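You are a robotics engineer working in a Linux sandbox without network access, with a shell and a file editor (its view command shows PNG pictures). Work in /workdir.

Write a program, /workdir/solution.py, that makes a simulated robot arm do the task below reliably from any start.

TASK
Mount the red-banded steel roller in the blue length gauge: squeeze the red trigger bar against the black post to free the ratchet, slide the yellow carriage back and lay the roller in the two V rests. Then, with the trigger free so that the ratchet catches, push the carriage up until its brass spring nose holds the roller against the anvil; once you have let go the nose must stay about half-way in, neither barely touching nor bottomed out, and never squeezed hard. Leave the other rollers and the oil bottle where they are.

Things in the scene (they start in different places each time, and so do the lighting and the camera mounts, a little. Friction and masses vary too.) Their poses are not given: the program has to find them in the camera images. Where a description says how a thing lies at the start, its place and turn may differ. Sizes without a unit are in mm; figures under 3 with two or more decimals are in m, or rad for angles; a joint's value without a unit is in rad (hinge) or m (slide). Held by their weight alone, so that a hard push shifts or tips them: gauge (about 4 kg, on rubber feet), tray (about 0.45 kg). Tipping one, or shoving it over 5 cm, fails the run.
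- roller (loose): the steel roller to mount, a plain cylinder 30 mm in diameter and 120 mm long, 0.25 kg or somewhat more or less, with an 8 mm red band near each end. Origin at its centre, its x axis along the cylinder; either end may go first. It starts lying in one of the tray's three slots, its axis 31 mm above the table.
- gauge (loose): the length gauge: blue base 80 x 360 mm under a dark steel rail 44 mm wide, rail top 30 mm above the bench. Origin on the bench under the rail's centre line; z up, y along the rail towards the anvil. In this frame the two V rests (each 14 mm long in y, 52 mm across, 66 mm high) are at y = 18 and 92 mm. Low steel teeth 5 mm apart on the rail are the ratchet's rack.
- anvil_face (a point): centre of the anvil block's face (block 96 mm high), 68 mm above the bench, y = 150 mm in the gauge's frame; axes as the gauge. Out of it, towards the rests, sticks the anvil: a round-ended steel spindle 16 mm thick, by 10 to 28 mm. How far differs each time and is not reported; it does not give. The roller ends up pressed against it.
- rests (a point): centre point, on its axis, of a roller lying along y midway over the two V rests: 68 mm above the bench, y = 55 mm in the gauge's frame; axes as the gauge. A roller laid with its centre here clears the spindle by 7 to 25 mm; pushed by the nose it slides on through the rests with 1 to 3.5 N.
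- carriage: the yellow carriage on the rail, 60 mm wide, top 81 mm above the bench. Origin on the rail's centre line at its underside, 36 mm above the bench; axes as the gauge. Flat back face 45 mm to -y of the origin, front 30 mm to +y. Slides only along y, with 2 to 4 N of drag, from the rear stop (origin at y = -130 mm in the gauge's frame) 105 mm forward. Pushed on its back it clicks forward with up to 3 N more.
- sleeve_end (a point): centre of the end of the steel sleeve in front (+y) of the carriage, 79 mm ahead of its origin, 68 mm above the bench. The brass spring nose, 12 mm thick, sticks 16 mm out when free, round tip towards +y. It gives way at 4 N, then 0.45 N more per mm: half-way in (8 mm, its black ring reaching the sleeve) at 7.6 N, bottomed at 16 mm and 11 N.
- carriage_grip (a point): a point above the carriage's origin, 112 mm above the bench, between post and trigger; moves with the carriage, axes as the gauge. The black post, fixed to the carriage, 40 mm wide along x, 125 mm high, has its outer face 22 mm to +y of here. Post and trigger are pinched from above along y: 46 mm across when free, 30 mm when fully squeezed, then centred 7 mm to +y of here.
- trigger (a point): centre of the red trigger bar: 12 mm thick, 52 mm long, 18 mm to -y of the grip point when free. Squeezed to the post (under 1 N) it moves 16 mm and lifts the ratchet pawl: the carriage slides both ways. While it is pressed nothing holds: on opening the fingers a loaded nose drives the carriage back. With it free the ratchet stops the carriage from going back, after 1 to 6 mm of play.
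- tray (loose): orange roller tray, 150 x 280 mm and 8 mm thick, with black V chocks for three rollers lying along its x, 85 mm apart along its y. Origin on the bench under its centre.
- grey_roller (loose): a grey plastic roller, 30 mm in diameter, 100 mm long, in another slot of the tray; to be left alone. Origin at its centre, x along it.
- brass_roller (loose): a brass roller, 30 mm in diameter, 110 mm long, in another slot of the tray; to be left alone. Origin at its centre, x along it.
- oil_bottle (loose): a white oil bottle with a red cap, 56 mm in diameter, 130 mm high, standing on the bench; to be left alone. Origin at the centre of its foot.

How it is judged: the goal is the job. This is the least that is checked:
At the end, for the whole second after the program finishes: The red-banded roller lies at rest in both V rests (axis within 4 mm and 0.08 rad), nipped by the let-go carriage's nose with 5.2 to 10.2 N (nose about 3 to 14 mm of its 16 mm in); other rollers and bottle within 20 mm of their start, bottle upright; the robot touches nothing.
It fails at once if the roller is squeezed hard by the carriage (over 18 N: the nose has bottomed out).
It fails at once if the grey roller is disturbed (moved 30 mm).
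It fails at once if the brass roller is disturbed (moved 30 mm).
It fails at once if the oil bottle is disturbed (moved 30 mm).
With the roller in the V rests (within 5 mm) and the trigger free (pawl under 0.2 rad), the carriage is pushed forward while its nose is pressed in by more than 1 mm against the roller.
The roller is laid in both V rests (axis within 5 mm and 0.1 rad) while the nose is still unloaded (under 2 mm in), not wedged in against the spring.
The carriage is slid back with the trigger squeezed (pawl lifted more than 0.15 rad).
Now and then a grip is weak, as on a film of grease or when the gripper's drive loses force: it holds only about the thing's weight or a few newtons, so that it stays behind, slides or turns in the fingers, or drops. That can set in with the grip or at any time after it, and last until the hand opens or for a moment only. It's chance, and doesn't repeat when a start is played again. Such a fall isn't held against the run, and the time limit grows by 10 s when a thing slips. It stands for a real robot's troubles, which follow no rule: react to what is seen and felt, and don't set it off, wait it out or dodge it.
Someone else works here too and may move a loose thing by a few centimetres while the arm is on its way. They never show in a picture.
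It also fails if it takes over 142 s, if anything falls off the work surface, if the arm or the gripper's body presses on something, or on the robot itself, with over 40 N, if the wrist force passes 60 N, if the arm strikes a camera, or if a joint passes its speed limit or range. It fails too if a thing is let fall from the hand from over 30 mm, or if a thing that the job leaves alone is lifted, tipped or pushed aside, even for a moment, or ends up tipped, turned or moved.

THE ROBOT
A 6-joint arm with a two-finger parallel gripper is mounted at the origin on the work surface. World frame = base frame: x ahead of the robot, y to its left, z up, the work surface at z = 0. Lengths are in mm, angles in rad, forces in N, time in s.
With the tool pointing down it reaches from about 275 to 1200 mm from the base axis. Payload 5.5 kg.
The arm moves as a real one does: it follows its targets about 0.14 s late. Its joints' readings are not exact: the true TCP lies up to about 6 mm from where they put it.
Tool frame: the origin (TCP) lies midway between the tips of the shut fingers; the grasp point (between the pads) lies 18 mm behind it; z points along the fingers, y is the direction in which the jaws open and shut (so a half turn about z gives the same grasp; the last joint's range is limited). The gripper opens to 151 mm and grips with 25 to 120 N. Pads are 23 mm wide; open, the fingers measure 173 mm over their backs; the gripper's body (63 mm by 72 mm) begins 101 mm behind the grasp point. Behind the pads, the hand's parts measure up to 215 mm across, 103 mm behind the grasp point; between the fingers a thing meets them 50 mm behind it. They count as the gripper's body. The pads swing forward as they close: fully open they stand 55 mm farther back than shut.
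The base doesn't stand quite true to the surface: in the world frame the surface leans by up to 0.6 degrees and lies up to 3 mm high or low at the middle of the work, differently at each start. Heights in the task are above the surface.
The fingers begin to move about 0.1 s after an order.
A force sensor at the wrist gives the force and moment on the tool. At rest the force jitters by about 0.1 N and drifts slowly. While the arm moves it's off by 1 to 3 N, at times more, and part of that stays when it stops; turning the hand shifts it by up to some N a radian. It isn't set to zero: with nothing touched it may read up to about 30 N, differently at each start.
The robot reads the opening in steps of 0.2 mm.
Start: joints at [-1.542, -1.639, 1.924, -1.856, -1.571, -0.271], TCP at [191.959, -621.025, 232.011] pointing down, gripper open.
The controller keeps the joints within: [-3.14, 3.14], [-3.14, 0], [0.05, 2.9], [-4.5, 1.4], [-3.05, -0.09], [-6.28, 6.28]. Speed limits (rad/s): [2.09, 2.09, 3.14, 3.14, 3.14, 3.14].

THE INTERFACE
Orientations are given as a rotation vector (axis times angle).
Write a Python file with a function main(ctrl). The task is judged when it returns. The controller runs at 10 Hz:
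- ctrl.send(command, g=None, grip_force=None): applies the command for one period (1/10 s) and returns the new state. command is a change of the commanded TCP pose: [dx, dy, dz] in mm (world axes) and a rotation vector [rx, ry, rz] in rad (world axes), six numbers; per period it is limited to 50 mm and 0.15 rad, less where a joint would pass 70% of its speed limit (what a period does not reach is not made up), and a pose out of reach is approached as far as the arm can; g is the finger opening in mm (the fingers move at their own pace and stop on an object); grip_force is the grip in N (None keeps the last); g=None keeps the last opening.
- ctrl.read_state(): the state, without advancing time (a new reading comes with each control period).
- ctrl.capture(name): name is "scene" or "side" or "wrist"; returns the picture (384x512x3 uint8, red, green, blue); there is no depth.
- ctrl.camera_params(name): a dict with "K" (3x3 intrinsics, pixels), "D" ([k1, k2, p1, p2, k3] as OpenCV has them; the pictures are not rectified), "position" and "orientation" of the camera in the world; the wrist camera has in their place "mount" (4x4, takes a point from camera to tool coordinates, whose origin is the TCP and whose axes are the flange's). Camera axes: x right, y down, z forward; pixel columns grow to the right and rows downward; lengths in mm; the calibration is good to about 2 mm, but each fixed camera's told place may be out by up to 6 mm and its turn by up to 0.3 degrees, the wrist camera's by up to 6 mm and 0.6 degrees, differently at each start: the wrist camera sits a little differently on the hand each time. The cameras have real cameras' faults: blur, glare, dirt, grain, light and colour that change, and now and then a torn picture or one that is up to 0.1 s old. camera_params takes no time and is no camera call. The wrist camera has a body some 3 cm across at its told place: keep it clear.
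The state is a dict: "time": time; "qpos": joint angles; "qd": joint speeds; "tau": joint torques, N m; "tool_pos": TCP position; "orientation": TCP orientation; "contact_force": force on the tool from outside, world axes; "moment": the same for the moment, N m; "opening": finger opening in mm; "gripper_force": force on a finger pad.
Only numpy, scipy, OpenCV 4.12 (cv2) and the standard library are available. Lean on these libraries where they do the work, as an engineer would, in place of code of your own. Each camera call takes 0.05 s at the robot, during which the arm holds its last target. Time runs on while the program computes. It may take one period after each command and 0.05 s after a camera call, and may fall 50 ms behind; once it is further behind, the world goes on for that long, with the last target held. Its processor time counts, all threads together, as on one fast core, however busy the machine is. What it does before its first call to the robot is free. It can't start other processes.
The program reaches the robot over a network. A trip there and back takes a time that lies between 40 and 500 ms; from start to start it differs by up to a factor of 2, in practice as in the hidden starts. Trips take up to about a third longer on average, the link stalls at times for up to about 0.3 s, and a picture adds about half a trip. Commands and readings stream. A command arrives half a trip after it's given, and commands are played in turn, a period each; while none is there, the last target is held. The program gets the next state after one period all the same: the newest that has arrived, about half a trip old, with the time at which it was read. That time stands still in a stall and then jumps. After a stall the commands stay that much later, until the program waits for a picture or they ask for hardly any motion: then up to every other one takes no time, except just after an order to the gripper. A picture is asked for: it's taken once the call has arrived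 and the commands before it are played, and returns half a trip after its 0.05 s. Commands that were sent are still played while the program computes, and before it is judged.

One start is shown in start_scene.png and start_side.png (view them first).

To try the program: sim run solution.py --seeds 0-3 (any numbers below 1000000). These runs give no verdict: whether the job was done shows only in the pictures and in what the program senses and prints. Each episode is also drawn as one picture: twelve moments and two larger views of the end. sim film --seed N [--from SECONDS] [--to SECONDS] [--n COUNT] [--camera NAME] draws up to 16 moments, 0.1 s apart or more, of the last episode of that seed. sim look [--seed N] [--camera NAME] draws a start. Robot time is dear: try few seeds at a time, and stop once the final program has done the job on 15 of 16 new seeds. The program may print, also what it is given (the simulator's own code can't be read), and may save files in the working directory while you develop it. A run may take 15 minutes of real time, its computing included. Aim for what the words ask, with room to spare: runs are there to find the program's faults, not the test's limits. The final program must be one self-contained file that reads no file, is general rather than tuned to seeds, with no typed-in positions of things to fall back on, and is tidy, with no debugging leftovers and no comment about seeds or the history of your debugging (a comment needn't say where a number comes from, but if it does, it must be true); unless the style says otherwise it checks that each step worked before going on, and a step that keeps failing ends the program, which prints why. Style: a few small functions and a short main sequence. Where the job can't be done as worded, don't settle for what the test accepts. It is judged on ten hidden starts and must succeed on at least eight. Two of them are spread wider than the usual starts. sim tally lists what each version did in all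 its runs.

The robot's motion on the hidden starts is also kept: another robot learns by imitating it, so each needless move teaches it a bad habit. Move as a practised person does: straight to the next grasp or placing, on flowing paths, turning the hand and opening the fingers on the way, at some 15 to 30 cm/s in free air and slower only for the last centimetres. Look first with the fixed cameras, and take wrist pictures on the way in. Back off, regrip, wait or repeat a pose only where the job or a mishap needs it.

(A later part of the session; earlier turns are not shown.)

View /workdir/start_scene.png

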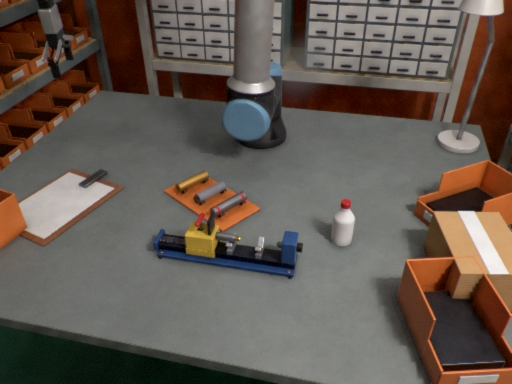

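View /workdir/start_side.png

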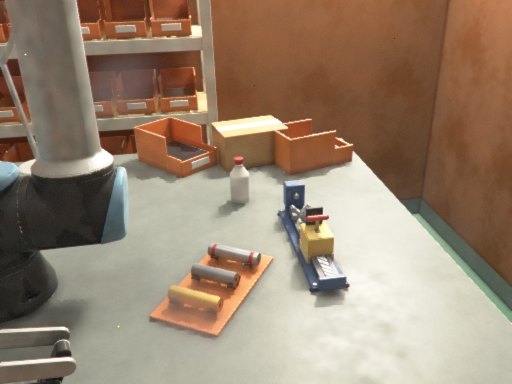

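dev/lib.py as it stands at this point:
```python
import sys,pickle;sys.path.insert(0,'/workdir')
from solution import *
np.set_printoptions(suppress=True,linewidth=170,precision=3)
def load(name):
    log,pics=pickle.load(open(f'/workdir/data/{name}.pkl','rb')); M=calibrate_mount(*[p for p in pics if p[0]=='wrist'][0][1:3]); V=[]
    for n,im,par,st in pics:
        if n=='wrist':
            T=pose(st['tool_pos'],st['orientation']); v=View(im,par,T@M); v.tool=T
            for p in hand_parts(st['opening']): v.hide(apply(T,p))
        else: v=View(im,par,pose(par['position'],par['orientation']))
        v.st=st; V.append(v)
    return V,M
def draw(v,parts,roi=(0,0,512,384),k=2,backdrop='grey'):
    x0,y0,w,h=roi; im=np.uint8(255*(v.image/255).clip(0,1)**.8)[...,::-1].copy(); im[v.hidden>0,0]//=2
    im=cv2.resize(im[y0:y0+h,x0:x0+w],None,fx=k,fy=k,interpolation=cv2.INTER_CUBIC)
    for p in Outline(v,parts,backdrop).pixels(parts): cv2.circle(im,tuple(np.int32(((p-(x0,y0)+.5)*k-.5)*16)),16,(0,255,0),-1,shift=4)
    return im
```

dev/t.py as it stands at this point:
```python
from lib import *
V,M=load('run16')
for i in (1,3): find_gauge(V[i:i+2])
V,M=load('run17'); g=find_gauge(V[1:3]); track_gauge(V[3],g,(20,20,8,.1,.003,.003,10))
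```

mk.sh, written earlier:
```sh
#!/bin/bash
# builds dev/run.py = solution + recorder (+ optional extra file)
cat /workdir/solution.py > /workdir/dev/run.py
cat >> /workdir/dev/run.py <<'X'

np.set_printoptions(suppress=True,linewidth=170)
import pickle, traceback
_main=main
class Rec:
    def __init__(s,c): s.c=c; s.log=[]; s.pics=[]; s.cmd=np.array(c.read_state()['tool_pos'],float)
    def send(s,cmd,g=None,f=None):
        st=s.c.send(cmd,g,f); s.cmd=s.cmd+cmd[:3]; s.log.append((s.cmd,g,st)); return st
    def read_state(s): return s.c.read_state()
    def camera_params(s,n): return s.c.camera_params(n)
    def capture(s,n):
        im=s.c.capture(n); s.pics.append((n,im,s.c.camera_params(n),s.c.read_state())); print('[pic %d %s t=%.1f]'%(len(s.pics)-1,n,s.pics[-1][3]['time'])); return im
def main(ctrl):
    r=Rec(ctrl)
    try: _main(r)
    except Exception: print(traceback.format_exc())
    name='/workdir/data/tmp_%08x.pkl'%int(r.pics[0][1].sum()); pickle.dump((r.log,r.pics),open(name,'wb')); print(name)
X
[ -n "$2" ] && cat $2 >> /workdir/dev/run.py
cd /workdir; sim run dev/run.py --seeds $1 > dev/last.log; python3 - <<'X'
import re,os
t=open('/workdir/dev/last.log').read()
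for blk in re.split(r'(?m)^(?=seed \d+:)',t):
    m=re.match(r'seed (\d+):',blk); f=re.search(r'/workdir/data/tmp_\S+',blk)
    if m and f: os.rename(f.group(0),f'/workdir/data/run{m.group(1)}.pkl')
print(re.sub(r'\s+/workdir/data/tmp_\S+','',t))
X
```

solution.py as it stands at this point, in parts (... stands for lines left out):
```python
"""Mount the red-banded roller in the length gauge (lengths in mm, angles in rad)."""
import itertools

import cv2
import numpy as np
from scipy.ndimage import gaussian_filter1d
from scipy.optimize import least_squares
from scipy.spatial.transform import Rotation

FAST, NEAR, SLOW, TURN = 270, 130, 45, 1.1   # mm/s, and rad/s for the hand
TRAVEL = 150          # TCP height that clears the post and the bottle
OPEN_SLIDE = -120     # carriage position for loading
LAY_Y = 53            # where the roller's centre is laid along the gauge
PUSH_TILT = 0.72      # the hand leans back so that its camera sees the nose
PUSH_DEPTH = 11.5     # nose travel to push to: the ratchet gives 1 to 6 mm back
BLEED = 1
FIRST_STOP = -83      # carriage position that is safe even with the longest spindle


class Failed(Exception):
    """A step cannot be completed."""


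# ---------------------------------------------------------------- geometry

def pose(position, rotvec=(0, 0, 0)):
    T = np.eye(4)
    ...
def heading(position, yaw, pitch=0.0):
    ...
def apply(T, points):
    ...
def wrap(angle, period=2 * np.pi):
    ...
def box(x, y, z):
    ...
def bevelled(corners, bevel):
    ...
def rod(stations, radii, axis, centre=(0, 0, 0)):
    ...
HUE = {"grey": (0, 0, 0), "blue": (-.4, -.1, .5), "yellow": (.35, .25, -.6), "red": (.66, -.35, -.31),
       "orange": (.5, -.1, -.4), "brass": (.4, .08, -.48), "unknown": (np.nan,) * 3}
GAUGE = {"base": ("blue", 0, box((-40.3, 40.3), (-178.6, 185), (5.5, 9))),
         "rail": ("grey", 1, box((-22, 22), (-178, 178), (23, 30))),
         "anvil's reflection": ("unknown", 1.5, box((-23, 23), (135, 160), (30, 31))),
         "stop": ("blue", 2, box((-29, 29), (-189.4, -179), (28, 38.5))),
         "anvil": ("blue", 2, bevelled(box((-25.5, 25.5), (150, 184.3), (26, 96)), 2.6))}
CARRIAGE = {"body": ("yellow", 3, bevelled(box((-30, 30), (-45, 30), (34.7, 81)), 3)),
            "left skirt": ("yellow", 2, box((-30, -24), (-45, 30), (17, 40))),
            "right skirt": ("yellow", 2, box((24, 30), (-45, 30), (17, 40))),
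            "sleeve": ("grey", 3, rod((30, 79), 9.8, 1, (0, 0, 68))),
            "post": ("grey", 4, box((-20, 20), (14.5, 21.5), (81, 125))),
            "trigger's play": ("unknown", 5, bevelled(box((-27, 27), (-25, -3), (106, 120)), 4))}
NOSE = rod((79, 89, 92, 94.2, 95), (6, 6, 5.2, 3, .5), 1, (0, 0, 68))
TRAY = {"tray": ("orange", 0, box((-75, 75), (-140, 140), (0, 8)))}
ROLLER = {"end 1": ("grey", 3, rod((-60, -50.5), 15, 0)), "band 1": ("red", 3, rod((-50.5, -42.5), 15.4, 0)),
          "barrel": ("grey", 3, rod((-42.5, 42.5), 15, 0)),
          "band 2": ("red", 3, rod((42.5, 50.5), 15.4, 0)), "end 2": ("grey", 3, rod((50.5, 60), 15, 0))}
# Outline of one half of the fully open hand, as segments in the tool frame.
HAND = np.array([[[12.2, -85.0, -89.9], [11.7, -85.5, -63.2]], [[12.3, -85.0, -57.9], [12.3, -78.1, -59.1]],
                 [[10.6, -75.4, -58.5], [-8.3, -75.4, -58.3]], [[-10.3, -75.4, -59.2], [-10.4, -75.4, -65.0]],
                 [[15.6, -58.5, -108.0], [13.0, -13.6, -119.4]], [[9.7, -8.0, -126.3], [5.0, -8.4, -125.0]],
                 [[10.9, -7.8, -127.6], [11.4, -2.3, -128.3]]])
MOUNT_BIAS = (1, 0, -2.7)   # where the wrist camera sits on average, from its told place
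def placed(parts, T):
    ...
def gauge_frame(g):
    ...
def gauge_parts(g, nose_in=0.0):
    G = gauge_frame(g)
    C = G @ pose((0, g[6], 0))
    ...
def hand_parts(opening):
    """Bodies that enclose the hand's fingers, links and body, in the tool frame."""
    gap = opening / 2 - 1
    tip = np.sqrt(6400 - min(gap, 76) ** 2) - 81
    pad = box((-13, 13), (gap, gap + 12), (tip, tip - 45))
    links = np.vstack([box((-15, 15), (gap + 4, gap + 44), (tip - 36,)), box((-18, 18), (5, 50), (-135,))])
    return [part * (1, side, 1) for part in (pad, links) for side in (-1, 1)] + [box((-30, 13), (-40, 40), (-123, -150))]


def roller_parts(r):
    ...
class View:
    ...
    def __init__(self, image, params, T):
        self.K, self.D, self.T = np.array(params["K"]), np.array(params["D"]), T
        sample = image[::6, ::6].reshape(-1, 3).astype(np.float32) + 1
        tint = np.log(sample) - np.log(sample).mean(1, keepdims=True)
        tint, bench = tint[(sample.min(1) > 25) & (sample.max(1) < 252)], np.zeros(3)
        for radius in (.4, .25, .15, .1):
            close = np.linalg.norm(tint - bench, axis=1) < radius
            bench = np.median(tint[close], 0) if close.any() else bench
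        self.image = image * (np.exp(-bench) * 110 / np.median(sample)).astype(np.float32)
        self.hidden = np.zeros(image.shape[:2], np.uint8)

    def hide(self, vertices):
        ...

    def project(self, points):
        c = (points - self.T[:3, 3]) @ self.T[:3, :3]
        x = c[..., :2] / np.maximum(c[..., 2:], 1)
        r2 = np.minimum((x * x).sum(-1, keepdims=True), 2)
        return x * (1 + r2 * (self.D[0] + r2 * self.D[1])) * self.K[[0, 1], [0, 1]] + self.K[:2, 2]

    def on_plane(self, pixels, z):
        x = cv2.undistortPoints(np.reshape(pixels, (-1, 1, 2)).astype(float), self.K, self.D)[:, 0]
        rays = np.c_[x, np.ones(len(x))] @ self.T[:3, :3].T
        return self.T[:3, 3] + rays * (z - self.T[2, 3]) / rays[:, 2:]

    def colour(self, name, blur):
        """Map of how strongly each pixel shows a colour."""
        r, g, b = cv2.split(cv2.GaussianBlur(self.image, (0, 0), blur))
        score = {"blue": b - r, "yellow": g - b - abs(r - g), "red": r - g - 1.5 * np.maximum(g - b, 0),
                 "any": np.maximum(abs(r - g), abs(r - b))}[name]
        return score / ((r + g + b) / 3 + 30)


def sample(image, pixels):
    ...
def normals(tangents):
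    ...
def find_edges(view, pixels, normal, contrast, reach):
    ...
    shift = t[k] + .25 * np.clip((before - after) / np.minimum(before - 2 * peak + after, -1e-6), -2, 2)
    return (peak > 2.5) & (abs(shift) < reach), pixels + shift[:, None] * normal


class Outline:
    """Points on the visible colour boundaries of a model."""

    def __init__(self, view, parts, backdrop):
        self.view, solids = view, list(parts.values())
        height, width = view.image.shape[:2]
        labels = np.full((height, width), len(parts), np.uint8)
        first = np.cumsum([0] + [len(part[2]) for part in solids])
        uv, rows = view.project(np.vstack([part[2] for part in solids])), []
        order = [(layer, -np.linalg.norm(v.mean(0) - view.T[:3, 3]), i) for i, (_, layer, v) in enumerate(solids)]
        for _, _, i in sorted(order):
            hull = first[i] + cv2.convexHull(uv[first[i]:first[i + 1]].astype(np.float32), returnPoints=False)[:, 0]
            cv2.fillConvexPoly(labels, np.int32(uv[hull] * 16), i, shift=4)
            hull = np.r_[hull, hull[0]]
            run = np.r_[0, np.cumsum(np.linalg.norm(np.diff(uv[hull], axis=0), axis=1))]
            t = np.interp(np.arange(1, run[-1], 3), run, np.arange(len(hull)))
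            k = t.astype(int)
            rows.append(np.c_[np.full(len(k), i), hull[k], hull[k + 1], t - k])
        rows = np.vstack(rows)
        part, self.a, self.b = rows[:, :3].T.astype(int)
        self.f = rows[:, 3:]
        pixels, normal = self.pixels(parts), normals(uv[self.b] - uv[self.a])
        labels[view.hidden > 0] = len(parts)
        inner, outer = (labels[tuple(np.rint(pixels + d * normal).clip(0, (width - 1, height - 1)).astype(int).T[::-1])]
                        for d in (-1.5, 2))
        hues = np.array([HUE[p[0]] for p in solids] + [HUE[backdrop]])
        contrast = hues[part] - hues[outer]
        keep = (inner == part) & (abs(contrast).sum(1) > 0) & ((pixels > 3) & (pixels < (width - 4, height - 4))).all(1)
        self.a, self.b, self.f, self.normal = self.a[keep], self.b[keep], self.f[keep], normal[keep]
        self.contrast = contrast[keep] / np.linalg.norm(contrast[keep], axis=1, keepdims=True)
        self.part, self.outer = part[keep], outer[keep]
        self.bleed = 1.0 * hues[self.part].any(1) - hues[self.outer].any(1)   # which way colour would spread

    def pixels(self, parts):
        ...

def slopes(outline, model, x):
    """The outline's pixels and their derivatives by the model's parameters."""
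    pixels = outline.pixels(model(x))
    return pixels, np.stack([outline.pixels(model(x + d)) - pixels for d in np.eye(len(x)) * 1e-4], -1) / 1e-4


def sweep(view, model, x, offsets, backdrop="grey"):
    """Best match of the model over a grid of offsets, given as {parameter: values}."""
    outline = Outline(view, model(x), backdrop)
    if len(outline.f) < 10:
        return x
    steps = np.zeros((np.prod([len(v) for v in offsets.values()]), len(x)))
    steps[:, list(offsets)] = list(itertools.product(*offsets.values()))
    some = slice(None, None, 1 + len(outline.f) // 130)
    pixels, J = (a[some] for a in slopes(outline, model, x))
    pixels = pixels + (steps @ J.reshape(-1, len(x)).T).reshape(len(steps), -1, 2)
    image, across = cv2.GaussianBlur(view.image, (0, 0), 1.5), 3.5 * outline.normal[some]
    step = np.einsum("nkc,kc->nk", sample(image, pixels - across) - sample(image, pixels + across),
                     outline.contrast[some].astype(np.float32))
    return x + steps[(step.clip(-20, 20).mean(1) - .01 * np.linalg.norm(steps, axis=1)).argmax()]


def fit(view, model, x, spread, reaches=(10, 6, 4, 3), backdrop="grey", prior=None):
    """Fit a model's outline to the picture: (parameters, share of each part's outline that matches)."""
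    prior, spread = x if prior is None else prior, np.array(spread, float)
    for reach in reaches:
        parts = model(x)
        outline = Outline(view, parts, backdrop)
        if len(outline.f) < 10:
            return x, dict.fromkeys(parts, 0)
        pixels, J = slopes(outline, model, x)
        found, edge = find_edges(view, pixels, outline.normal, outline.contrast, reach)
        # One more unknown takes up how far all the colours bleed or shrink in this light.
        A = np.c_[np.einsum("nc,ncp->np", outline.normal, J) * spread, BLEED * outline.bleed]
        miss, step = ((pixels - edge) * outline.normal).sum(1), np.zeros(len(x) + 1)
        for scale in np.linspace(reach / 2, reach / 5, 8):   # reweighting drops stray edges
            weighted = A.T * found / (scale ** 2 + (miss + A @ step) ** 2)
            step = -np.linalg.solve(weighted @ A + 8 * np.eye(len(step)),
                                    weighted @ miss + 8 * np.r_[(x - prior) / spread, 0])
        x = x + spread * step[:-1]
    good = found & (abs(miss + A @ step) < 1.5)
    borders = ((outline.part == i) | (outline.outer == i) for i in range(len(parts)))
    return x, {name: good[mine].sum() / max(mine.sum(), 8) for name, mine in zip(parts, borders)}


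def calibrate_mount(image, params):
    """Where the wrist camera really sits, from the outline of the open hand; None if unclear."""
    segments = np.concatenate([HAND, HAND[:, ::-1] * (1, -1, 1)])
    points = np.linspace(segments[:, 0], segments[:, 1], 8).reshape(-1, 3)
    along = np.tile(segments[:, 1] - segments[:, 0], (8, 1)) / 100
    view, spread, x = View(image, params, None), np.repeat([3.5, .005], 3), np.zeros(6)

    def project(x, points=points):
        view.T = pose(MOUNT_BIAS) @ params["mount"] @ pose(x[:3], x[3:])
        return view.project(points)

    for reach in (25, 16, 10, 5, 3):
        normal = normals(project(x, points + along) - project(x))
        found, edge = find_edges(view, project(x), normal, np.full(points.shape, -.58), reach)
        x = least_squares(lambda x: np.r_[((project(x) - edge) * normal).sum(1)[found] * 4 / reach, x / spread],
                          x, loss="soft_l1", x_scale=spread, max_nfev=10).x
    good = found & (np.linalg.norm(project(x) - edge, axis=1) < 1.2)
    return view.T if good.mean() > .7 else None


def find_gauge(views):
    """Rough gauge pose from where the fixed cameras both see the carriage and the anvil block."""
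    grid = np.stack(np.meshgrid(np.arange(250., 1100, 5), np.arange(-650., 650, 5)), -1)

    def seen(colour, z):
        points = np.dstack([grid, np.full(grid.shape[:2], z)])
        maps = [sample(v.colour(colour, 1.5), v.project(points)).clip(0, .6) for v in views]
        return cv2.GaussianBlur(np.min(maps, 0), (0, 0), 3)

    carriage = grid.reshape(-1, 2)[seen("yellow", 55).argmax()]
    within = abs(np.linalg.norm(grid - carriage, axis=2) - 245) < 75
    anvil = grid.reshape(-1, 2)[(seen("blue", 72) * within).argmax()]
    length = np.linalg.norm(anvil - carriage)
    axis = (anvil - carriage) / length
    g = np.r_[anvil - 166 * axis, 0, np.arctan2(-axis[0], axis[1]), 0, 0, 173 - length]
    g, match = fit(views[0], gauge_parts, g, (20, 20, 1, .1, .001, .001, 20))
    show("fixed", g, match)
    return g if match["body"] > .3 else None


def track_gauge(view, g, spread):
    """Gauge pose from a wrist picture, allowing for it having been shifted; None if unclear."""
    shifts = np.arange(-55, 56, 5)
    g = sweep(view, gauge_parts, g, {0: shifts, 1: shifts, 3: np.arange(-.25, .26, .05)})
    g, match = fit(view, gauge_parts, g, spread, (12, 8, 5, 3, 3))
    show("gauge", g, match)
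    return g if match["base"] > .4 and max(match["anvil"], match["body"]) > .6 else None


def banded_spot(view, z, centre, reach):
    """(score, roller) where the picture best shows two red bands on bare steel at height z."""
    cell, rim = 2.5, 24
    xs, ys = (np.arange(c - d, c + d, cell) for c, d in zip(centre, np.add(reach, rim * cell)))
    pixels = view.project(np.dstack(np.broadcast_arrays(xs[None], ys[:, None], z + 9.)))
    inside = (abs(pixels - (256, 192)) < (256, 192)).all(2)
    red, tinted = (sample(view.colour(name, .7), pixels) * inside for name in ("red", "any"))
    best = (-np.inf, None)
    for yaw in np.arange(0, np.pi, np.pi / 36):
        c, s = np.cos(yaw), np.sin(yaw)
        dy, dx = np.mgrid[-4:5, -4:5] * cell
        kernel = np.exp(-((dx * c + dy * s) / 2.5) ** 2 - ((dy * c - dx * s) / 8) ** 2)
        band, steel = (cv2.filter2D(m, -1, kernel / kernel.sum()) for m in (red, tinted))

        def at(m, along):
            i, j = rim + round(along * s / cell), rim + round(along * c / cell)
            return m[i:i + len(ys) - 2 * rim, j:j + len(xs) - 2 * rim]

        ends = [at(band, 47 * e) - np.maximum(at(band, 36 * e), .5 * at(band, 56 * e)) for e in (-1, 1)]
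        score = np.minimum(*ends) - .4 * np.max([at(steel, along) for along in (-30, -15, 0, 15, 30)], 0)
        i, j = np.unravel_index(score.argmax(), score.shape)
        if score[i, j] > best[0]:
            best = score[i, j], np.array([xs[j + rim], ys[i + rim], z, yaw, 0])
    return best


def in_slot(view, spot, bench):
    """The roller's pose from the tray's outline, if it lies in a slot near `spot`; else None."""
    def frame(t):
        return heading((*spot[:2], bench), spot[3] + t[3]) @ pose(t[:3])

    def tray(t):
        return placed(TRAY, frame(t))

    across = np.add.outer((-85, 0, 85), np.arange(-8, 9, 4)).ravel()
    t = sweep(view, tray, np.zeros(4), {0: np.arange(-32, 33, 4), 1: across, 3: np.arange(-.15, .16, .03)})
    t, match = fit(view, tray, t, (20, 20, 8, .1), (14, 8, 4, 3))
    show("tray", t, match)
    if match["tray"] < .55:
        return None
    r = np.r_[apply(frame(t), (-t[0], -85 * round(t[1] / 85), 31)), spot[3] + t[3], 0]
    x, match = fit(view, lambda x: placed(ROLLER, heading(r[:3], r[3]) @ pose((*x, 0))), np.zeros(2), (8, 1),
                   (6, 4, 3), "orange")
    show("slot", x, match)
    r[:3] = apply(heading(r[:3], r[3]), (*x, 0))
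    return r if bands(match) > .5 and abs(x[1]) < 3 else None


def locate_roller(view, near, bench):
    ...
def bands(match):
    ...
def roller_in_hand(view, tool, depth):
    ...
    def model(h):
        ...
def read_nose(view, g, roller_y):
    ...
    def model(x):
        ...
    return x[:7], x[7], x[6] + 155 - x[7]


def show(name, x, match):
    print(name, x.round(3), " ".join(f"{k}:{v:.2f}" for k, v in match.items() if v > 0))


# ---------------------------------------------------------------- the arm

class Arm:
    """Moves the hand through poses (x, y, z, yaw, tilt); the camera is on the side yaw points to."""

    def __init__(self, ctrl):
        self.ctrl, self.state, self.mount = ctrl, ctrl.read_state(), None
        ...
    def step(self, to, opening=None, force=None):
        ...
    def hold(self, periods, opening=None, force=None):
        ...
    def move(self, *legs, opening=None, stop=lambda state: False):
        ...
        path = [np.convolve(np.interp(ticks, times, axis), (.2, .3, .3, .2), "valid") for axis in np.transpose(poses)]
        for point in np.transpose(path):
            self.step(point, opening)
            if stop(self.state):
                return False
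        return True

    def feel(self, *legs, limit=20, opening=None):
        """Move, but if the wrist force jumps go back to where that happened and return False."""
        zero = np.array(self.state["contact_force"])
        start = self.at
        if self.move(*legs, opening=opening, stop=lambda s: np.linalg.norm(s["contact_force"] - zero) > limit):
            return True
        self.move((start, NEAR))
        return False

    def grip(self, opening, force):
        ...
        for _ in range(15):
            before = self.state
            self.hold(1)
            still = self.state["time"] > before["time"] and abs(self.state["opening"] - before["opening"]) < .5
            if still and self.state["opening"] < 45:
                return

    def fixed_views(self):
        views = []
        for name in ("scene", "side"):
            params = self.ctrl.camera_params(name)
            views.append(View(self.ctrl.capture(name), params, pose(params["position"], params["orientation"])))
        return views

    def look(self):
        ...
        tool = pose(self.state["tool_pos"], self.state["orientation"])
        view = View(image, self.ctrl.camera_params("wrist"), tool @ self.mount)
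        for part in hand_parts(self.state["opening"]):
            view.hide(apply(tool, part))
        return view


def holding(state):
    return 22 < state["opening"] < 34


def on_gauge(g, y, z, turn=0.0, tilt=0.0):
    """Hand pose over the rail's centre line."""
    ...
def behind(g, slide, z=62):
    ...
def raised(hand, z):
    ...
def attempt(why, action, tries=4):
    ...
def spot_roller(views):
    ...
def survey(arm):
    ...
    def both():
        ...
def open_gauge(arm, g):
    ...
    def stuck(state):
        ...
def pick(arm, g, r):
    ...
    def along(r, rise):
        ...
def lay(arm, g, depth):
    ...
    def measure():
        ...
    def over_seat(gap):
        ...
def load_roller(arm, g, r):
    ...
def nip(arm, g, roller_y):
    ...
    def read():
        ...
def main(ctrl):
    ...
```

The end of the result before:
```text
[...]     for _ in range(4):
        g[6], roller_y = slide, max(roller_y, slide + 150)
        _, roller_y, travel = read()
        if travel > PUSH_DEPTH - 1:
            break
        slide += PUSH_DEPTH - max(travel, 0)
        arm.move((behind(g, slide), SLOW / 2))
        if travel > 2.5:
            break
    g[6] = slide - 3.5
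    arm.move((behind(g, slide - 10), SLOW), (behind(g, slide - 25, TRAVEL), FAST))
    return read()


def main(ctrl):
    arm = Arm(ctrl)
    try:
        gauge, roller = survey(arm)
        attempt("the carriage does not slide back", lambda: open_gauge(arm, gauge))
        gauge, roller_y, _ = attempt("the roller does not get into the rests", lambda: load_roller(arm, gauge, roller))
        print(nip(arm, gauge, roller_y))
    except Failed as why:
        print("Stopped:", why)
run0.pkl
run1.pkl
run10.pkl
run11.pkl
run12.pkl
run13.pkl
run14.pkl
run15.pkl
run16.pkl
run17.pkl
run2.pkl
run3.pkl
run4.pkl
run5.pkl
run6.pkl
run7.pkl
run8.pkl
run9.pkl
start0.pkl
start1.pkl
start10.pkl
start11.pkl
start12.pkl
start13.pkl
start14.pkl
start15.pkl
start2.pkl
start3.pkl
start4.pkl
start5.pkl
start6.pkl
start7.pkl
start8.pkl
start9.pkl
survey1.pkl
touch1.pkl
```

```bash
cd /workdir; cp solution.py dev/v10.py; python3 - <<'E'
s=open('solution.py').read()

a=s.index('FAST, NEAR'); b=s.index('class Failed')
s=s[:a]+'''FAST, NEAR, SLOW = 270, 130, 45   # mm/s
TURN = 1.1            # rad/s
TRAVEL = 155          # TCP height that clears the post and the bottle
OPEN_SLIDE = -120     # carriage position for loading
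LAY_Y = 53            # where the roller's centre is laid along the gauge
LAY_GAP = 4.5         # the stiff arm lets go just above the seat rather than press on the rests
PUSH_TILT = .8        # the pushing hand leans back so that its camera sees the nose
FIRST_STOP = -83      # carriage position that is safe even with the longest spindle
PUSH_DEPTH = 11.2     # nose travel to push to: the ratchet gives 1 to 6 mm back
NIPPED = (5, 11.5)    # nose travel that counts as about half-way


'''+s[b:]
s=s.replace('''"""Mount the red-banded roller in the length gauge (lengths in mm, angles in rad)."""''','''"""Mount the red-banded roller in the length gauge (lengths in mm, angles in rad).

The fixed cameras give rough poses; the wrist camera, calibrated on the robot's own fingers,
refines them by fitting the outlines of simple models, and measures the nose while it is pushed in.
"""''')
s=s.replace("BLEED * outline.bleed","outline.bleed")
a=s.index("    def on_plane"); b=s.index("    def colour(")
s=s[:a]+s[b:]
s=s.replace('''        sample = image[::6, ::6].reshape(-1, 3).astype(np.float32) + 1
        tint = np.log(sample) - np.log(sample).mean(1, keepdims=True)
        tint, bench = tint[(sample.min(1) > 25) & (sample.max(1) < 252)], np.zeros(3)''','''        rgb = image[::6, ::6].reshape(-1, 3).astype(np.float32) + 1
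        tint = np.log(rgb) - np.log(rgb).mean(1, keepdims=True)
        tint, bench = tint[(rgb.min(1) > 25) & (rgb.max(1) < 252)], np.zeros(3)''').replace("110 / np.median(sample)","110 / np.median(rgb)")
s=s.replace('"yellow": g - b - abs(r - g)','"yellow": g - b - .5 * abs(r - g)')
s=s.replace('''def sweep(view, model, x, offsets, backdrop="grey"):''','''def sweep(view, model, x, offsets):''').replace("outline = Outline(view, model(x), backdrop)\n    if len(outline.f) < 10:\n        return x\n","outline = Outline(view, model(x))\n    if len(outline.f) < 10:\n        return x\n").replace("def __init__(self, view, parts, backdrop):","def __init__(self, view, parts, backdrop=\"grey\"):")
s=s.replace("good.mean() > .7","good.mean() > .6")
s=s.replace('''    return [part * (1, side, 1) for part in (pad, links) for side in (-1, 1)] + [box((-30, 13), (-40, 40), (-123, -150))]''','''    body = box((-30, 13), (-40, 40), (-123, -150))
    return [body] + [part * (1, side, 1) for part in (pad, links) for side in (-1, 1)]''')
s=s.replace('''        inner, outer = (labels[tuple(np.rint(pixels + d * normal).clip(0, (width - 1, height - 1)).astype(int).T[::-1])]
                        for d in (-1.5, 2))
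''','''        sides = (np.rint(pixels + d * normal).clip(0, (width - 1, height - 1)).astype(int) for d in (-1.5, 2))
        inner, outer = (labels[side[:, 1], side[:, 0]] for side in sides)
''').replace('''        keep = (inner == part) & (abs(contrast).sum(1) > 0) & ((pixels > 3) & (pixels < (width - 4, height - 4))).all(1)
''','''        in_frame = ((pixels > 3) & (pixels < (width - 4, height - 4))).all(1)
        keep = in_frame & (inner == part) & (abs(contrast).sum(1) > 0)
''')

a=s.index("    g = np.r_[anvil - 166"); b=s.index("def banded_spot")
s=s[:a]+'''    g = np.r_[anvil - 166 * axis, 0, np.arctan2(-axis[0], axis[1]), 0, 0, 173 - length]
    for view in views:
        start = sweep(view, gauge_parts, g, {6: np.arange(-48, 49, 4)})
        found, match = fit(view, gauge_parts, start, (20, 20, 1, .1, .001, .001, 20))
        if min(match["base"], match["body"]) > .35:
            return found
    return None


def track_gauge(view, g, carriage_in_view):
    """Gauge pose from a wrist picture, allowing for it having been shifted; None if unclear."""
    shifts = np.arange(-55, 56, 5)
    g = sweep(view, gauge_parts, g, {0: shifts, 1: shifts, 3: np.arange(-.25, .26, .05)})
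    spread = (20, 20, .1, .1, .001, .001, .1)   # the anvil end alone tells too little about height and lean
    if carriage_in_view:
        g, spread = sweep(view, gauge_parts, g, {6: np.arange(-100, 101, 4)}), (20, 20, 8, .1, .003, .003, 10)
    g, match = fit(view, gauge_parts, g, spread, (12, 8, 5, 3, 3))
    return g if match["base"] > .3 and match["body" if carriage_in_view else "anvil"] > .5 else None


'''+s[b:]

a=s.index("def in_slot"); b=s.index("# ---------------------------------------------------------------- the arm")
s=s[:a]+'''def spot_roller(views, heights, centre=(650, 0), reach=(380, 520), least=.1):
    """Rough roller pose from whichever picture and height show it best; None if none does."""
    score, r = max((banded_spot(view, z, centre, reach) for view in views for z in heights), key=lambda s: s[0])
    return r if score > least else None


def bands(match):
    return min(match["band 1"], match["band 2"])


def roller_in_slot(view, spot):
    """(roller, tray frame) from the tray's outline, if the roller at `spot` lies in a slot; else None."""
    def frame(t):
        return heading(spot[:3], spot[3] + t[3]) @ pose(t[:3])

    def tray(t):
        return placed(TRAY, frame(t))

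    across = np.add.outer(SLOTS, np.arange(-8, 9, 4)).ravel()
    t = sweep(view, tray, np.array([0, 0, -31., 0]),
              {0: np.arange(-32, 33, 4), 1: across, 3: np.arange(-.15, .16, .03)})
    t, match = fit(view, tray, t, (20, 20, 8, .1), (14, 8, 4, 3))
    if match["tray"] < .55:
        return None
    seat = frame(t) @ pose((-t[0], min(SLOTS, key=lambda y: abs(y + t[1])), 31))
    x, match = fit(view, lambda x: placed(ROLLER, seat @ pose((*x, 0))), np.zeros(2), (8, 1), (6, 4, 3), "orange")
    if bands(match) < .5 or abs(x[1]) > 3:
        return None
    return np.r_[apply(seat, (x[0], x[1] / 2, 0)), spot[3] + t[3], 0], frame(t)


def roller_astray(view, spot):
    """Pose of a roller that lies outside the slots, from its bands alone; None if unclear."""
    shifts = np.arange(-6, 7, 2)
    r = sweep(view, roller_parts, spot, {0: shifts, 1: shifts, 3: np.arange(-.15, .16, .03)})
    r, match = fit(view, roller_parts, r, (10, 10, 15, .2, .03), (6, 4, 3, 3))
    return r if bands(match) > .4 else None


def roller_in_hand(view, hand, depth):
    """(along, across, above the TCP, pitch) of the held roller; None if unclear."""
    def model(h):
        return placed(ROLLER, hand @ heading(h[:3], 0, h[3]))

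    grasped = np.array([0, 0, depth, 0])
    h, match = fit(view, model, grasped, (3, 1, 3, .01), (5, 3, 3))
    if bands(match) < .45:   # it has slid or turned
        h = sweep(view, model, grasped,
                  {0: np.arange(-30, 31, 2), 2: np.arange(-18, 7, 3), 3: np.arange(-.6, .61, .1)})
        h, match = fit(view, model, h, (10, 1, 10, .06), (6, 4, 3, 3), prior=grasped)
    return h if bands(match) >= .45 else None


def nose_travel(slide, roller_y):
    """How far the nose is pressed in; a gap comes out negative."""
    return (slide + 95) - (roller_y - 60)


def roller_in_rests(view, g, roller_y):
    """(gauge, the roller's place along it) if the roller lies in the rests; else None."""
    def model(x):
        seat = gauge_frame(x) @ heading((x[8], x[7], 68), np.pi / 2)
        return {**gauge_parts(x, max(nose_travel(x[6], x[7]), 0)), **placed(ROLLER, seat)}

    x = sweep(view, model, np.r_[g, roller_y, 0], {6: np.arange(-8, 9, 2), 7: np.arange(-20, 21, 2)})
    x, match = fit(view, model, x, (3, 1, 3, .01, .006, .006, 8, 8, 3), (6, 4, 3, 3))
    return (x[:7], x[7]) if min(match["band 1"], match["body"]) > .5 and abs(x[8]) < 3 else None


'''+s[b:]
s=s.replace('''ROLLER = {"end 1"''','''SLOTS = (-85, 0, 85)
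ROLLER = {"end 1"''')
s=s.replace('''    def feel(self, *legs, limit=20, opening=None):
        """Move, but if the wrist force jumps go back to where that happened and return False."""
        zero = np.array(self.state["contact_force"])
        start = self.at
        if self.move(*legs, opening=opening, stop=lambda s: np.linalg.norm(s["contact_force"] - zero) > limit):''','''    def feel(self, *legs, opening=None):
        """Move, but on meeting an obstacle go back to the start and return False."""
        start, zero = self.at, np.array(self.state["contact_force"])
        if self.move(*legs, opening=opening, stop=lambda s: np.linalg.norm(s["contact_force"] - zero) > 22):''')
s=s.replace('''    def fixed_views(self):''','''    def release(self, opening):
        """Let the arm arrive, then open the fingers."""
        self.hold(1)
        self.hold(3, opening)

    def fixed_views(self):''')

a=s.index("def holding(state)")
s=s[:a]+'''def empty(state):
    return state["opening"] < 22


def on_gauge(g, y, z, turn=0.0, tilt=0.0):
    """Hand pose over the rail's centre line."""
    return np.r_[apply(gauge_frame(g), (0, y, z)), g[3] + turn, tilt]


def behind(g, slide, z=62):
    """Hand pose whose shut fingertips touch the back of a carriage at `slide`."""
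    return on_gauge(g, slide - 45 - 11.5 * np.cos(PUSH_TILT), z, np.pi / 2, PUSH_TILT)


def raised(hand, z=TRAVEL):
    return np.r_[hand[:2], z, hand[3:]]


# ---------------------------------------------------------------- the job

def attempt(why, action, tries=4):
    """Repeat `action` until it gives a result."""
    for _ in range(tries):
        result = action()
        if result is not None and result is not False:
            return result
    raise Failed(why)


def survey(arm):
    """What the fixed cameras show of the gauge and the roller; None if either is missing."""
    views = arm.fixed_views()
    gauge, roller = find_gauge(views), spot_roller(views, [31])
    if gauge is None or roller is None:
        return None
    return SimpleNamespace(gauge=gauge, roller=roller, roller_y=LAY_Y, tray=None, slot=None)


def refind_gauge(arm, scene):
    """Ask the fixed cameras whether the gauge has been shifted out of the wrist camera's view."""
    rough = find_gauge(arm.fixed_views())
    if rough is not None and np.linalg.norm(rough[:2] - scene.gauge[:2]) > 20:
        scene.gauge[[0, 1, 3]] = rough[[0, 1, 3]]


def refind_roller(arm, scene):
    """Look for a lost roller, first under the hand and then all over the bench."""
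    heights = scene.gauge[2] + np.array([15, 31, 68])
    r = spot_roller([arm.look()], heights, arm.at[:2], (200, 200), least=.25)
    return spot_roller(arm.fixed_views(), heights[1:] - 5) if r is None else r


def open_gauge(arm, scene):
    """Squeeze the trigger against the post and slide the carriage back."""
    arm.move((on_gauge(scene.gauge, scene.gauge[6] + 7, 160), FAST), opening=80)
    g = track_gauge(arm.look(), scene.gauge, carriage_in_view=True)
    if g is None:
        refind_gauge(arm, scene)
        return False
    scene.gauge, y = g, g[6] + 7
    if not arm.feel((on_gauge(g, y, 140), NEAR), (on_gauge(g, y, 110), NEAR), (on_gauge(g, y, 94), 2 * SLOW)):
        return False
    arm.grip(26, 30)
    zero, rail = np.array(arm.state["contact_force"]), gauge_frame(g)[:3, 1]

    def stuck(state):
        return state["opening"] > 34 or (state["contact_force"] - zero) @ rail > 15

    squeezed = arm.state["gripper_force"] > 1 and not stuck(arm.state)
    slid = squeezed and arm.move((on_gauge(g, OPEN_SLIDE + 7, 94), NEAR), stop=stuck)
    arm.release(72)
    if slid and not stuck({**arm.state, "opening": 0}):
        g[6] = OPEN_SLIDE
        return True
    arm.move((raised(arm.at), NEAR))
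    return False


def obstacles(scene):
    """What the fingers must stay above, as (frame, x range, y range, top)."""
    G, slide = gauge_frame(scene.gauge), scene.gauge[6]
    blocks = [(G, (-900, 900), (-900, 900), 3), (G, (-42, 42), (-190, 186), 14), (G, (-31, 31), (-190, 186), 40),
              (G, (-27, 27), (10, 26), 67), (G, (-27, 27), (84, 100), 67), (G, (-27, 27), (120, 205), 97),
              (G, (-31, 31), (slide - 46, slide + 31), 126), (G, (-11, 11), (slide, slide + 96), 79)]
    if scene.tray is not None:
        blocks.append((scene.tray, (-77, 77), (-142, 142), 10))
        blocks += [(scene.tray, x, (y - 24, y + 24), 32) for y in SLOTS for x in ((-48, -28), (28, 48))]
        blocks += [(scene.tray, (-66, 66), (y - 17, y + 17), 47) for y in SLOTS if abs(y - scene.slot) > 40]
    return blocks


def free_grasp(scene, r):
    """(how far up the pads, opening) for taking a stray roller without touching anything else."""
    for depth, opening in itertools.product((14, 10, 7, 4), (62, 48, 40)):
        half = np.vstack([box((-13, 0, 13), (16, opening / 2, opening / 2 + 11), (-depth,)),
                          box((-15, 15), (opening / 2 + 44,), (38 - depth,))])
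        fingers = apply(heading(r[:3], r[3]), np.vstack([half, half * (1, -1, 1)]))
        if not any(x0 < x < x1 and y0 < y < y1 and z < top for frame, (x0, x1), (y0, y1), top in obstacles(scene)
                   for x, y, z in apply(np.linalg.inv(frame), fingers)):
            return depth, opening
    raise Failed("the dropped roller lies where the fingers cannot get round it")


def plan_grasp(arm, scene):
    """Measure the roller from above: (how far up the pads, opening), or None if it is not there or rolls."""
    bench, view = scene.gauge[2], arm.look()
    spot = spot_roller([view], [bench + 31], scene.roller[:2], (110, 110))
    found = None if spot is None else roller_in_slot(view, spot)
    if found is not None:
        scene.roller, scene.tray = found
        scene.slot = apply(np.linalg.inv(scene.tray), scene.roller[:3])[1]
        return 17, 62
    seen = []
    for view in (view, arm.look()):
        spot = spot_roller([view], bench + np.array([15, 31, 50, 68]), scene.roller[:2], (110, 110))
        seen.append(None if spot is None else roller_astray(view, spot))
    if seen[0] is None or seen[1] is None or np.linalg.norm(seen[1][:2] - seen[0][:2]) > 3:
        return None
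    scene.roller = np.r_[seen[1][:2], max(seen[1][2], bench + 14), seen[1][3], 0]
    return free_grasp(scene, scene.roller)


def pick(arm, scene):
    """Grasp the roller. Returns how far above the TCP it is held, or None."""
    def over(rise):
        r, midway = scene.roller, scene.gauge[3] + np.pi / 4   # of the two grasps, the one that turns the hand least
        return np.r_[r[:2], r[2] + rise, midway + wrap(r[3] - midway, np.pi), 0]

    vantage = over(85) if scene.tray is None else raised(over(0))
    arm.move((raised(arm.at), NEAR), (raised(vantage), FAST), (vantage, FAST), opening=72)
    plan = plan_grasp(arm, scene)
    if plan is None:
        return None
    depth, opening = plan
    above = over(min(arm.at[2] - scene.roller[2], 40 if depth == 17 else 120))
    if not arm.feel((above, NEAR), (over(0), NEAR), (over(-depth), 2 * SLOW), opening=opening):
        return None
    arm.grip(10, 30)
    return depth if not empty(arm.state) and arm.state["opening"] < 36 else None


def lay(arm, scene, depth):
    """Carry the roller to the V rests and let go. False if it was lost on the way."""
    def vantage():
        return on_gauge(scene.gauge, 75, 112, np.pi / 2)

    def measure():
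        view, hand = arm.look(), heading(arm.at[:3], arm.at[3])
        h = roller_in_hand(view, hand, depth)
        if empty(arm.state) or h is None:
            return "lost" if empty(arm.state) else None
        view.hide(apply(hand @ heading(h[:3], 0, h[3]), rod((-62, 62), 17, 0)))
        g = track_gauge(view, scene.gauge, carriage_in_view=False)
        if g is None:
            refind_gauge(arm, scene)
            arm.move((vantage(), NEAR))
            return None
        scene.gauge = g
        return h

    if not arm.move((raised(arm.at, arm.at[2] + 30), NEAR), (raised(arm.at), FAST), (raised(vantage()), FAST),
                    (vantage(), FAST), stop=empty):
        return False
    h = attempt("the held roller or the rests are not to be seen", measure)
    if empty(arm.state):
        return False
    tilt = -h[3] if abs(h[3]) > .12 else 0   # level a roller that has turned in the fingers
    along, _, up = apply(heading((0, 0, 0), 0, tilt), (h[0], 0, min(depth, h[2] + 1)))
    seat = [on_gauge(scene.gauge, LAY_Y - along, 68 + gap - up, np.pi / 2, tilt) for gap in (35, 14, LAY_GAP)]
    arm.move((seat[0], NEAR), (seat[1], NEAR), (seat[2], SLOW))
    arm.release(55)
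    return True


def read_gauge(arm, scene):
    """Update the carriage's and the roller's places from behind. False unless the roller is in the rests."""
    for _ in range(3):
        found = roller_in_rests(arm.look(), scene.gauge, scene.roller_y)
        if found is not None:
            scene.gauge, scene.roller_y = found
            return True
    return False


def go_behind(arm, scene):
    arm.move((raised(arm.at), FAST), (behind(scene.gauge, OPEN_SLIDE - 20, TRAVEL), FAST))
    return read_gauge(arm, scene)


def load_roller(arm, scene):
    """Bring the roller into the rests; if that fails, find where it is now."""
    depth = pick(arm, scene)
    if depth is not None and lay(arm, scene, depth) and go_behind(arm, scene):
        return True
    arm.release(72)
    arm.move((raised(arm.at), NEAR))
    scene.roller = attempt("the roller is lost", lambda: refind_roller(arm, scene))
    return False


def nip(arm, scene):
    """Push the carriage up, watching the nose, and let go. True if the nose stays about half-way in."""
    def travel(expected_slide):
        scene.gauge = np.r_[g[:6], expected_slide]
        scene.roller_y = max(scene.roller_y, expected_slide + 145)
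        if not read_gauge(arm, scene):
            arm.move((behind(g, expected_slide - 25, TRAVEL), NEAR))
            raise Failed("the roller is not to be seen in front of the nose")
        return nose_travel(scene.gauge[6], scene.roller_y)

    def push(*legs):
        if not arm.feel(*legs, opening=0):
            raise Failed("the carriage is jammed")

    g = scene.gauge
    slide = max(FIRST_STOP, g[6])
    push((behind(g, g[6] - 12, 85), FAST), (behind(g, g[6] - 6), NEAR), (behind(g, slide), SLOW))
    for _ in range(4):
        pressed = travel(slide)
        if pressed > PUSH_DEPTH - 1:
            break
        slide += PUSH_DEPTH - max(pressed, 0)
        push((behind(g, slide), SLOW / 2))
        if pressed > 2.5:   # the roller was against the anvil already, so all of that went into the nose
            break
    arm.move((behind(g, slide - 10), SLOW), (behind(g, slide - 25, TRAVEL), FAST))
    pressed = travel(slide - 3.5)
    print(f"The nose is {pressed:.1f} mm in.")
    if pressed > NIPPED[1]:
        attempt("the carriage does not slide back", lambda: open_gauge(arm, scene))
        attempt("the roller has left the rests", lambda: go_behind(arm, scene), tries=1)
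    return NIPPED[0] <= pressed <= NIPPED[1]


def main(ctrl):
    arm = Arm(ctrl)
    try:
        arm.mount = attempt("the wrist camera does not show the fingers clearly",
                            lambda: calibrate_mount(ctrl.capture("wrist"), ctrl.camera_params("wrist")))
        scene = attempt("the gauge or the roller is not to be seen", lambda: survey(arm))
        attempt("the carriage does not slide back", lambda: open_gauge(arm, scene))
        attempt("the roller does not get into the rests", lambda: load_roller(arm, scene), tries=6)
        attempt("the nose does not stay half-way in", lambda: nip(arm, scene), tries=3)
    except Failed as why:
        print("Stopped:", why)
'''
s=s.replace('''    if slid and not stuck({**arm.state, "opening": 0}):''','''    if slid:''')
s=s.replace("import itertools\n","import itertools\nfrom types import SimpleNamespace\n")
open('solution.py','w').write(s)

m=open('dev/mk.sh').read()
m=m.replace("_main=main\n","""_main=main
_fit=fit
def fit(*a,**k):
    import sys
    x,m=_fit(*a,**k); n=sys._getframe(1).f_code.co_name
    print(n+(' d=%.1f'%nose_travel(x[6],x[7]) if n=='roller_in_rests' else ''),x.round(3).tolist(),' '.join('%s:%.2f'%(k[:6],v) for k,v in m.items() if k in ('base','anvil','body','post','tray','band 1','band 2'))); return x,m
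""")
open('dev/mk.sh','w').write(m)
E
cat > dev/t.py <<'E'
from lib import *
import solution as S
sc=[]
for f in [f'start{i}' for i in range(16)]+[f'run{i}' for i in range(18)]:
    if f[0]=='s':
        d=pickle.load(open(f'data/{f}.pkl','rb')); vs=[View(d[n][0],d[n][1],pose(d[n][1]['position'],d[n][1]['orientation'])) for n in ('scene','side')]
    else: vs=load(f)[0][1:3]
    g=find_gauge(vs); out=[]
    for v in vs:
        s,r=banded_spot(v,31,(650,0),(380,520)); 
        v2=View.__new__(View); v2.__dict__=dict(v.__dict__); v2.image=v.image.copy()
        cv2.fillConvexPoly(v2.image,cv2.convexHull(np.int32(v.project(apply(heading(r[:3],r[3]),rod((-66,66),22,0))))),(110,110,110))
        out+=[s,max(banded_spot(v2,z,(650,0),(380,520))[0] for z in (26,63))]
    print(f,None if g is None else g[[0,1,3,6]].round(2),np.round(out,2))
E
OMP_NUM_THREADS=1 python3 dev/t.py
```

```text
start0 [642.67 -58.33  -0.14 -46.71] [0.2  0.05 0.4  0.07]
start1 [712.41 -12.16   0.14 -39.74] [0.15 0.14 0.38 0.08]
start2 [684.93 -37.85  -0.11 -31.7 ] [0.11 0.05 0.23 0.02]
start3 [664.3  -62.02   0.03 -39.56] [0.13 0.06 0.28 0.04]
start4 [666.92  31.57  -0.13 -42.11] [0.14 0.06 0.36 0.06]
start5 [611.68 121.72  -0.05 -32.31] [0.23 0.09 0.35 0.06]
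start6 [658.04  83.97  -0.04 -40.63] [0.07 0.03 0.35 0.05]
start7 [683.17 -23.07  -0.08 -40.92] [0.31 0.04 0.43 0.07]
start8 [702.59  19.17   0.09 -48.95] [0.14 0.03 0.37 0.07]
start9 [681.58 -59.05   0.09 -31.78] [0.12 0.05 0.27 0.1 ]
start10 [604.88 -41.5   -0.1  -46.11] [0.11 0.07 0.18 0.09]
start11 [637.13 -79.38  -0.14 -47.48] [0.12 0.05 0.35 0.13]
start12 [666.32  55.14  -0.1  -29.4 ] [0.13 0.04 0.4  0.07]
start13 [669.64 -46.09  -0.07 -29.51] [0.2  0.06 0.27 0.02]
start14 [615.81  77.96   0.11 -54.1 ] [0.25 0.06 0.43 0.1 ]
start15 [618.29 172.27  -0.13 -31.28] [0.24 0.15 0.53 0.12]
run0 [642.85 -59.21  -0.14 -45.83] [0.19 0.1  0.4  0.07]
run1 [712.3  -12.16   0.14 -39.64] [0.15 0.14 0.38 0.07]
run2 [684.9  -37.91  -0.11 -31.7 ] [0.09 0.04 0.23 0.02]
run3 [664.12 -61.75   0.03 -39.83] [0.13 0.07 0.29 0.05]
run4 [667.06  31.57  -0.13 -42.13] [0.14 0.06 0.4  0.06]
run5 [611.6  121.79  -0.05 -32.57] [0.21 0.08 0.36 0.08]
run6 [658.14  83.92  -0.04 -40.59] [0.07 0.04 0.35 0.04]
run7 [683.09 -23.08  -0.08 -40.93] [0.31 0.03 0.43 0.06]
run8 [703.14  19.55   0.08 -49.29] [0.14 0.03 0.37 0.06]
run9 [681.62 -58.59   0.09 -32.35] [0.12 0.04 0.28 0.1 ]
run10 [604.95 -41.34  -0.11 -46.18] [0.1  0.07 0.18 0.1 ]
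run11 [637.44 -79.31  -0.14 -47.61] [0.12 0.06 0.35 0.17]
run12 [666.53  55.12  -0.1  -29.71] [0.13 0.05 0.38 0.06]
run13 [669.53 -46.23  -0.07 -29.44] [0.2  0.07 0.26 0.02]
run14 [614.9   77.6    0.11 -53.88] [0.21 0.06 0.43 0.1 ]
run15 [618.16 172.31  -0.13 -31.41] [0.24 0.15 0.52 0.12]
run16 [662.55 -72.27  -0.05 -43.75] [0.12 0.16 0.37 0.15]
run17 [701.31 -20.65  -0.03 -45.16] [0.17 0.03 0.35 0.16]
```

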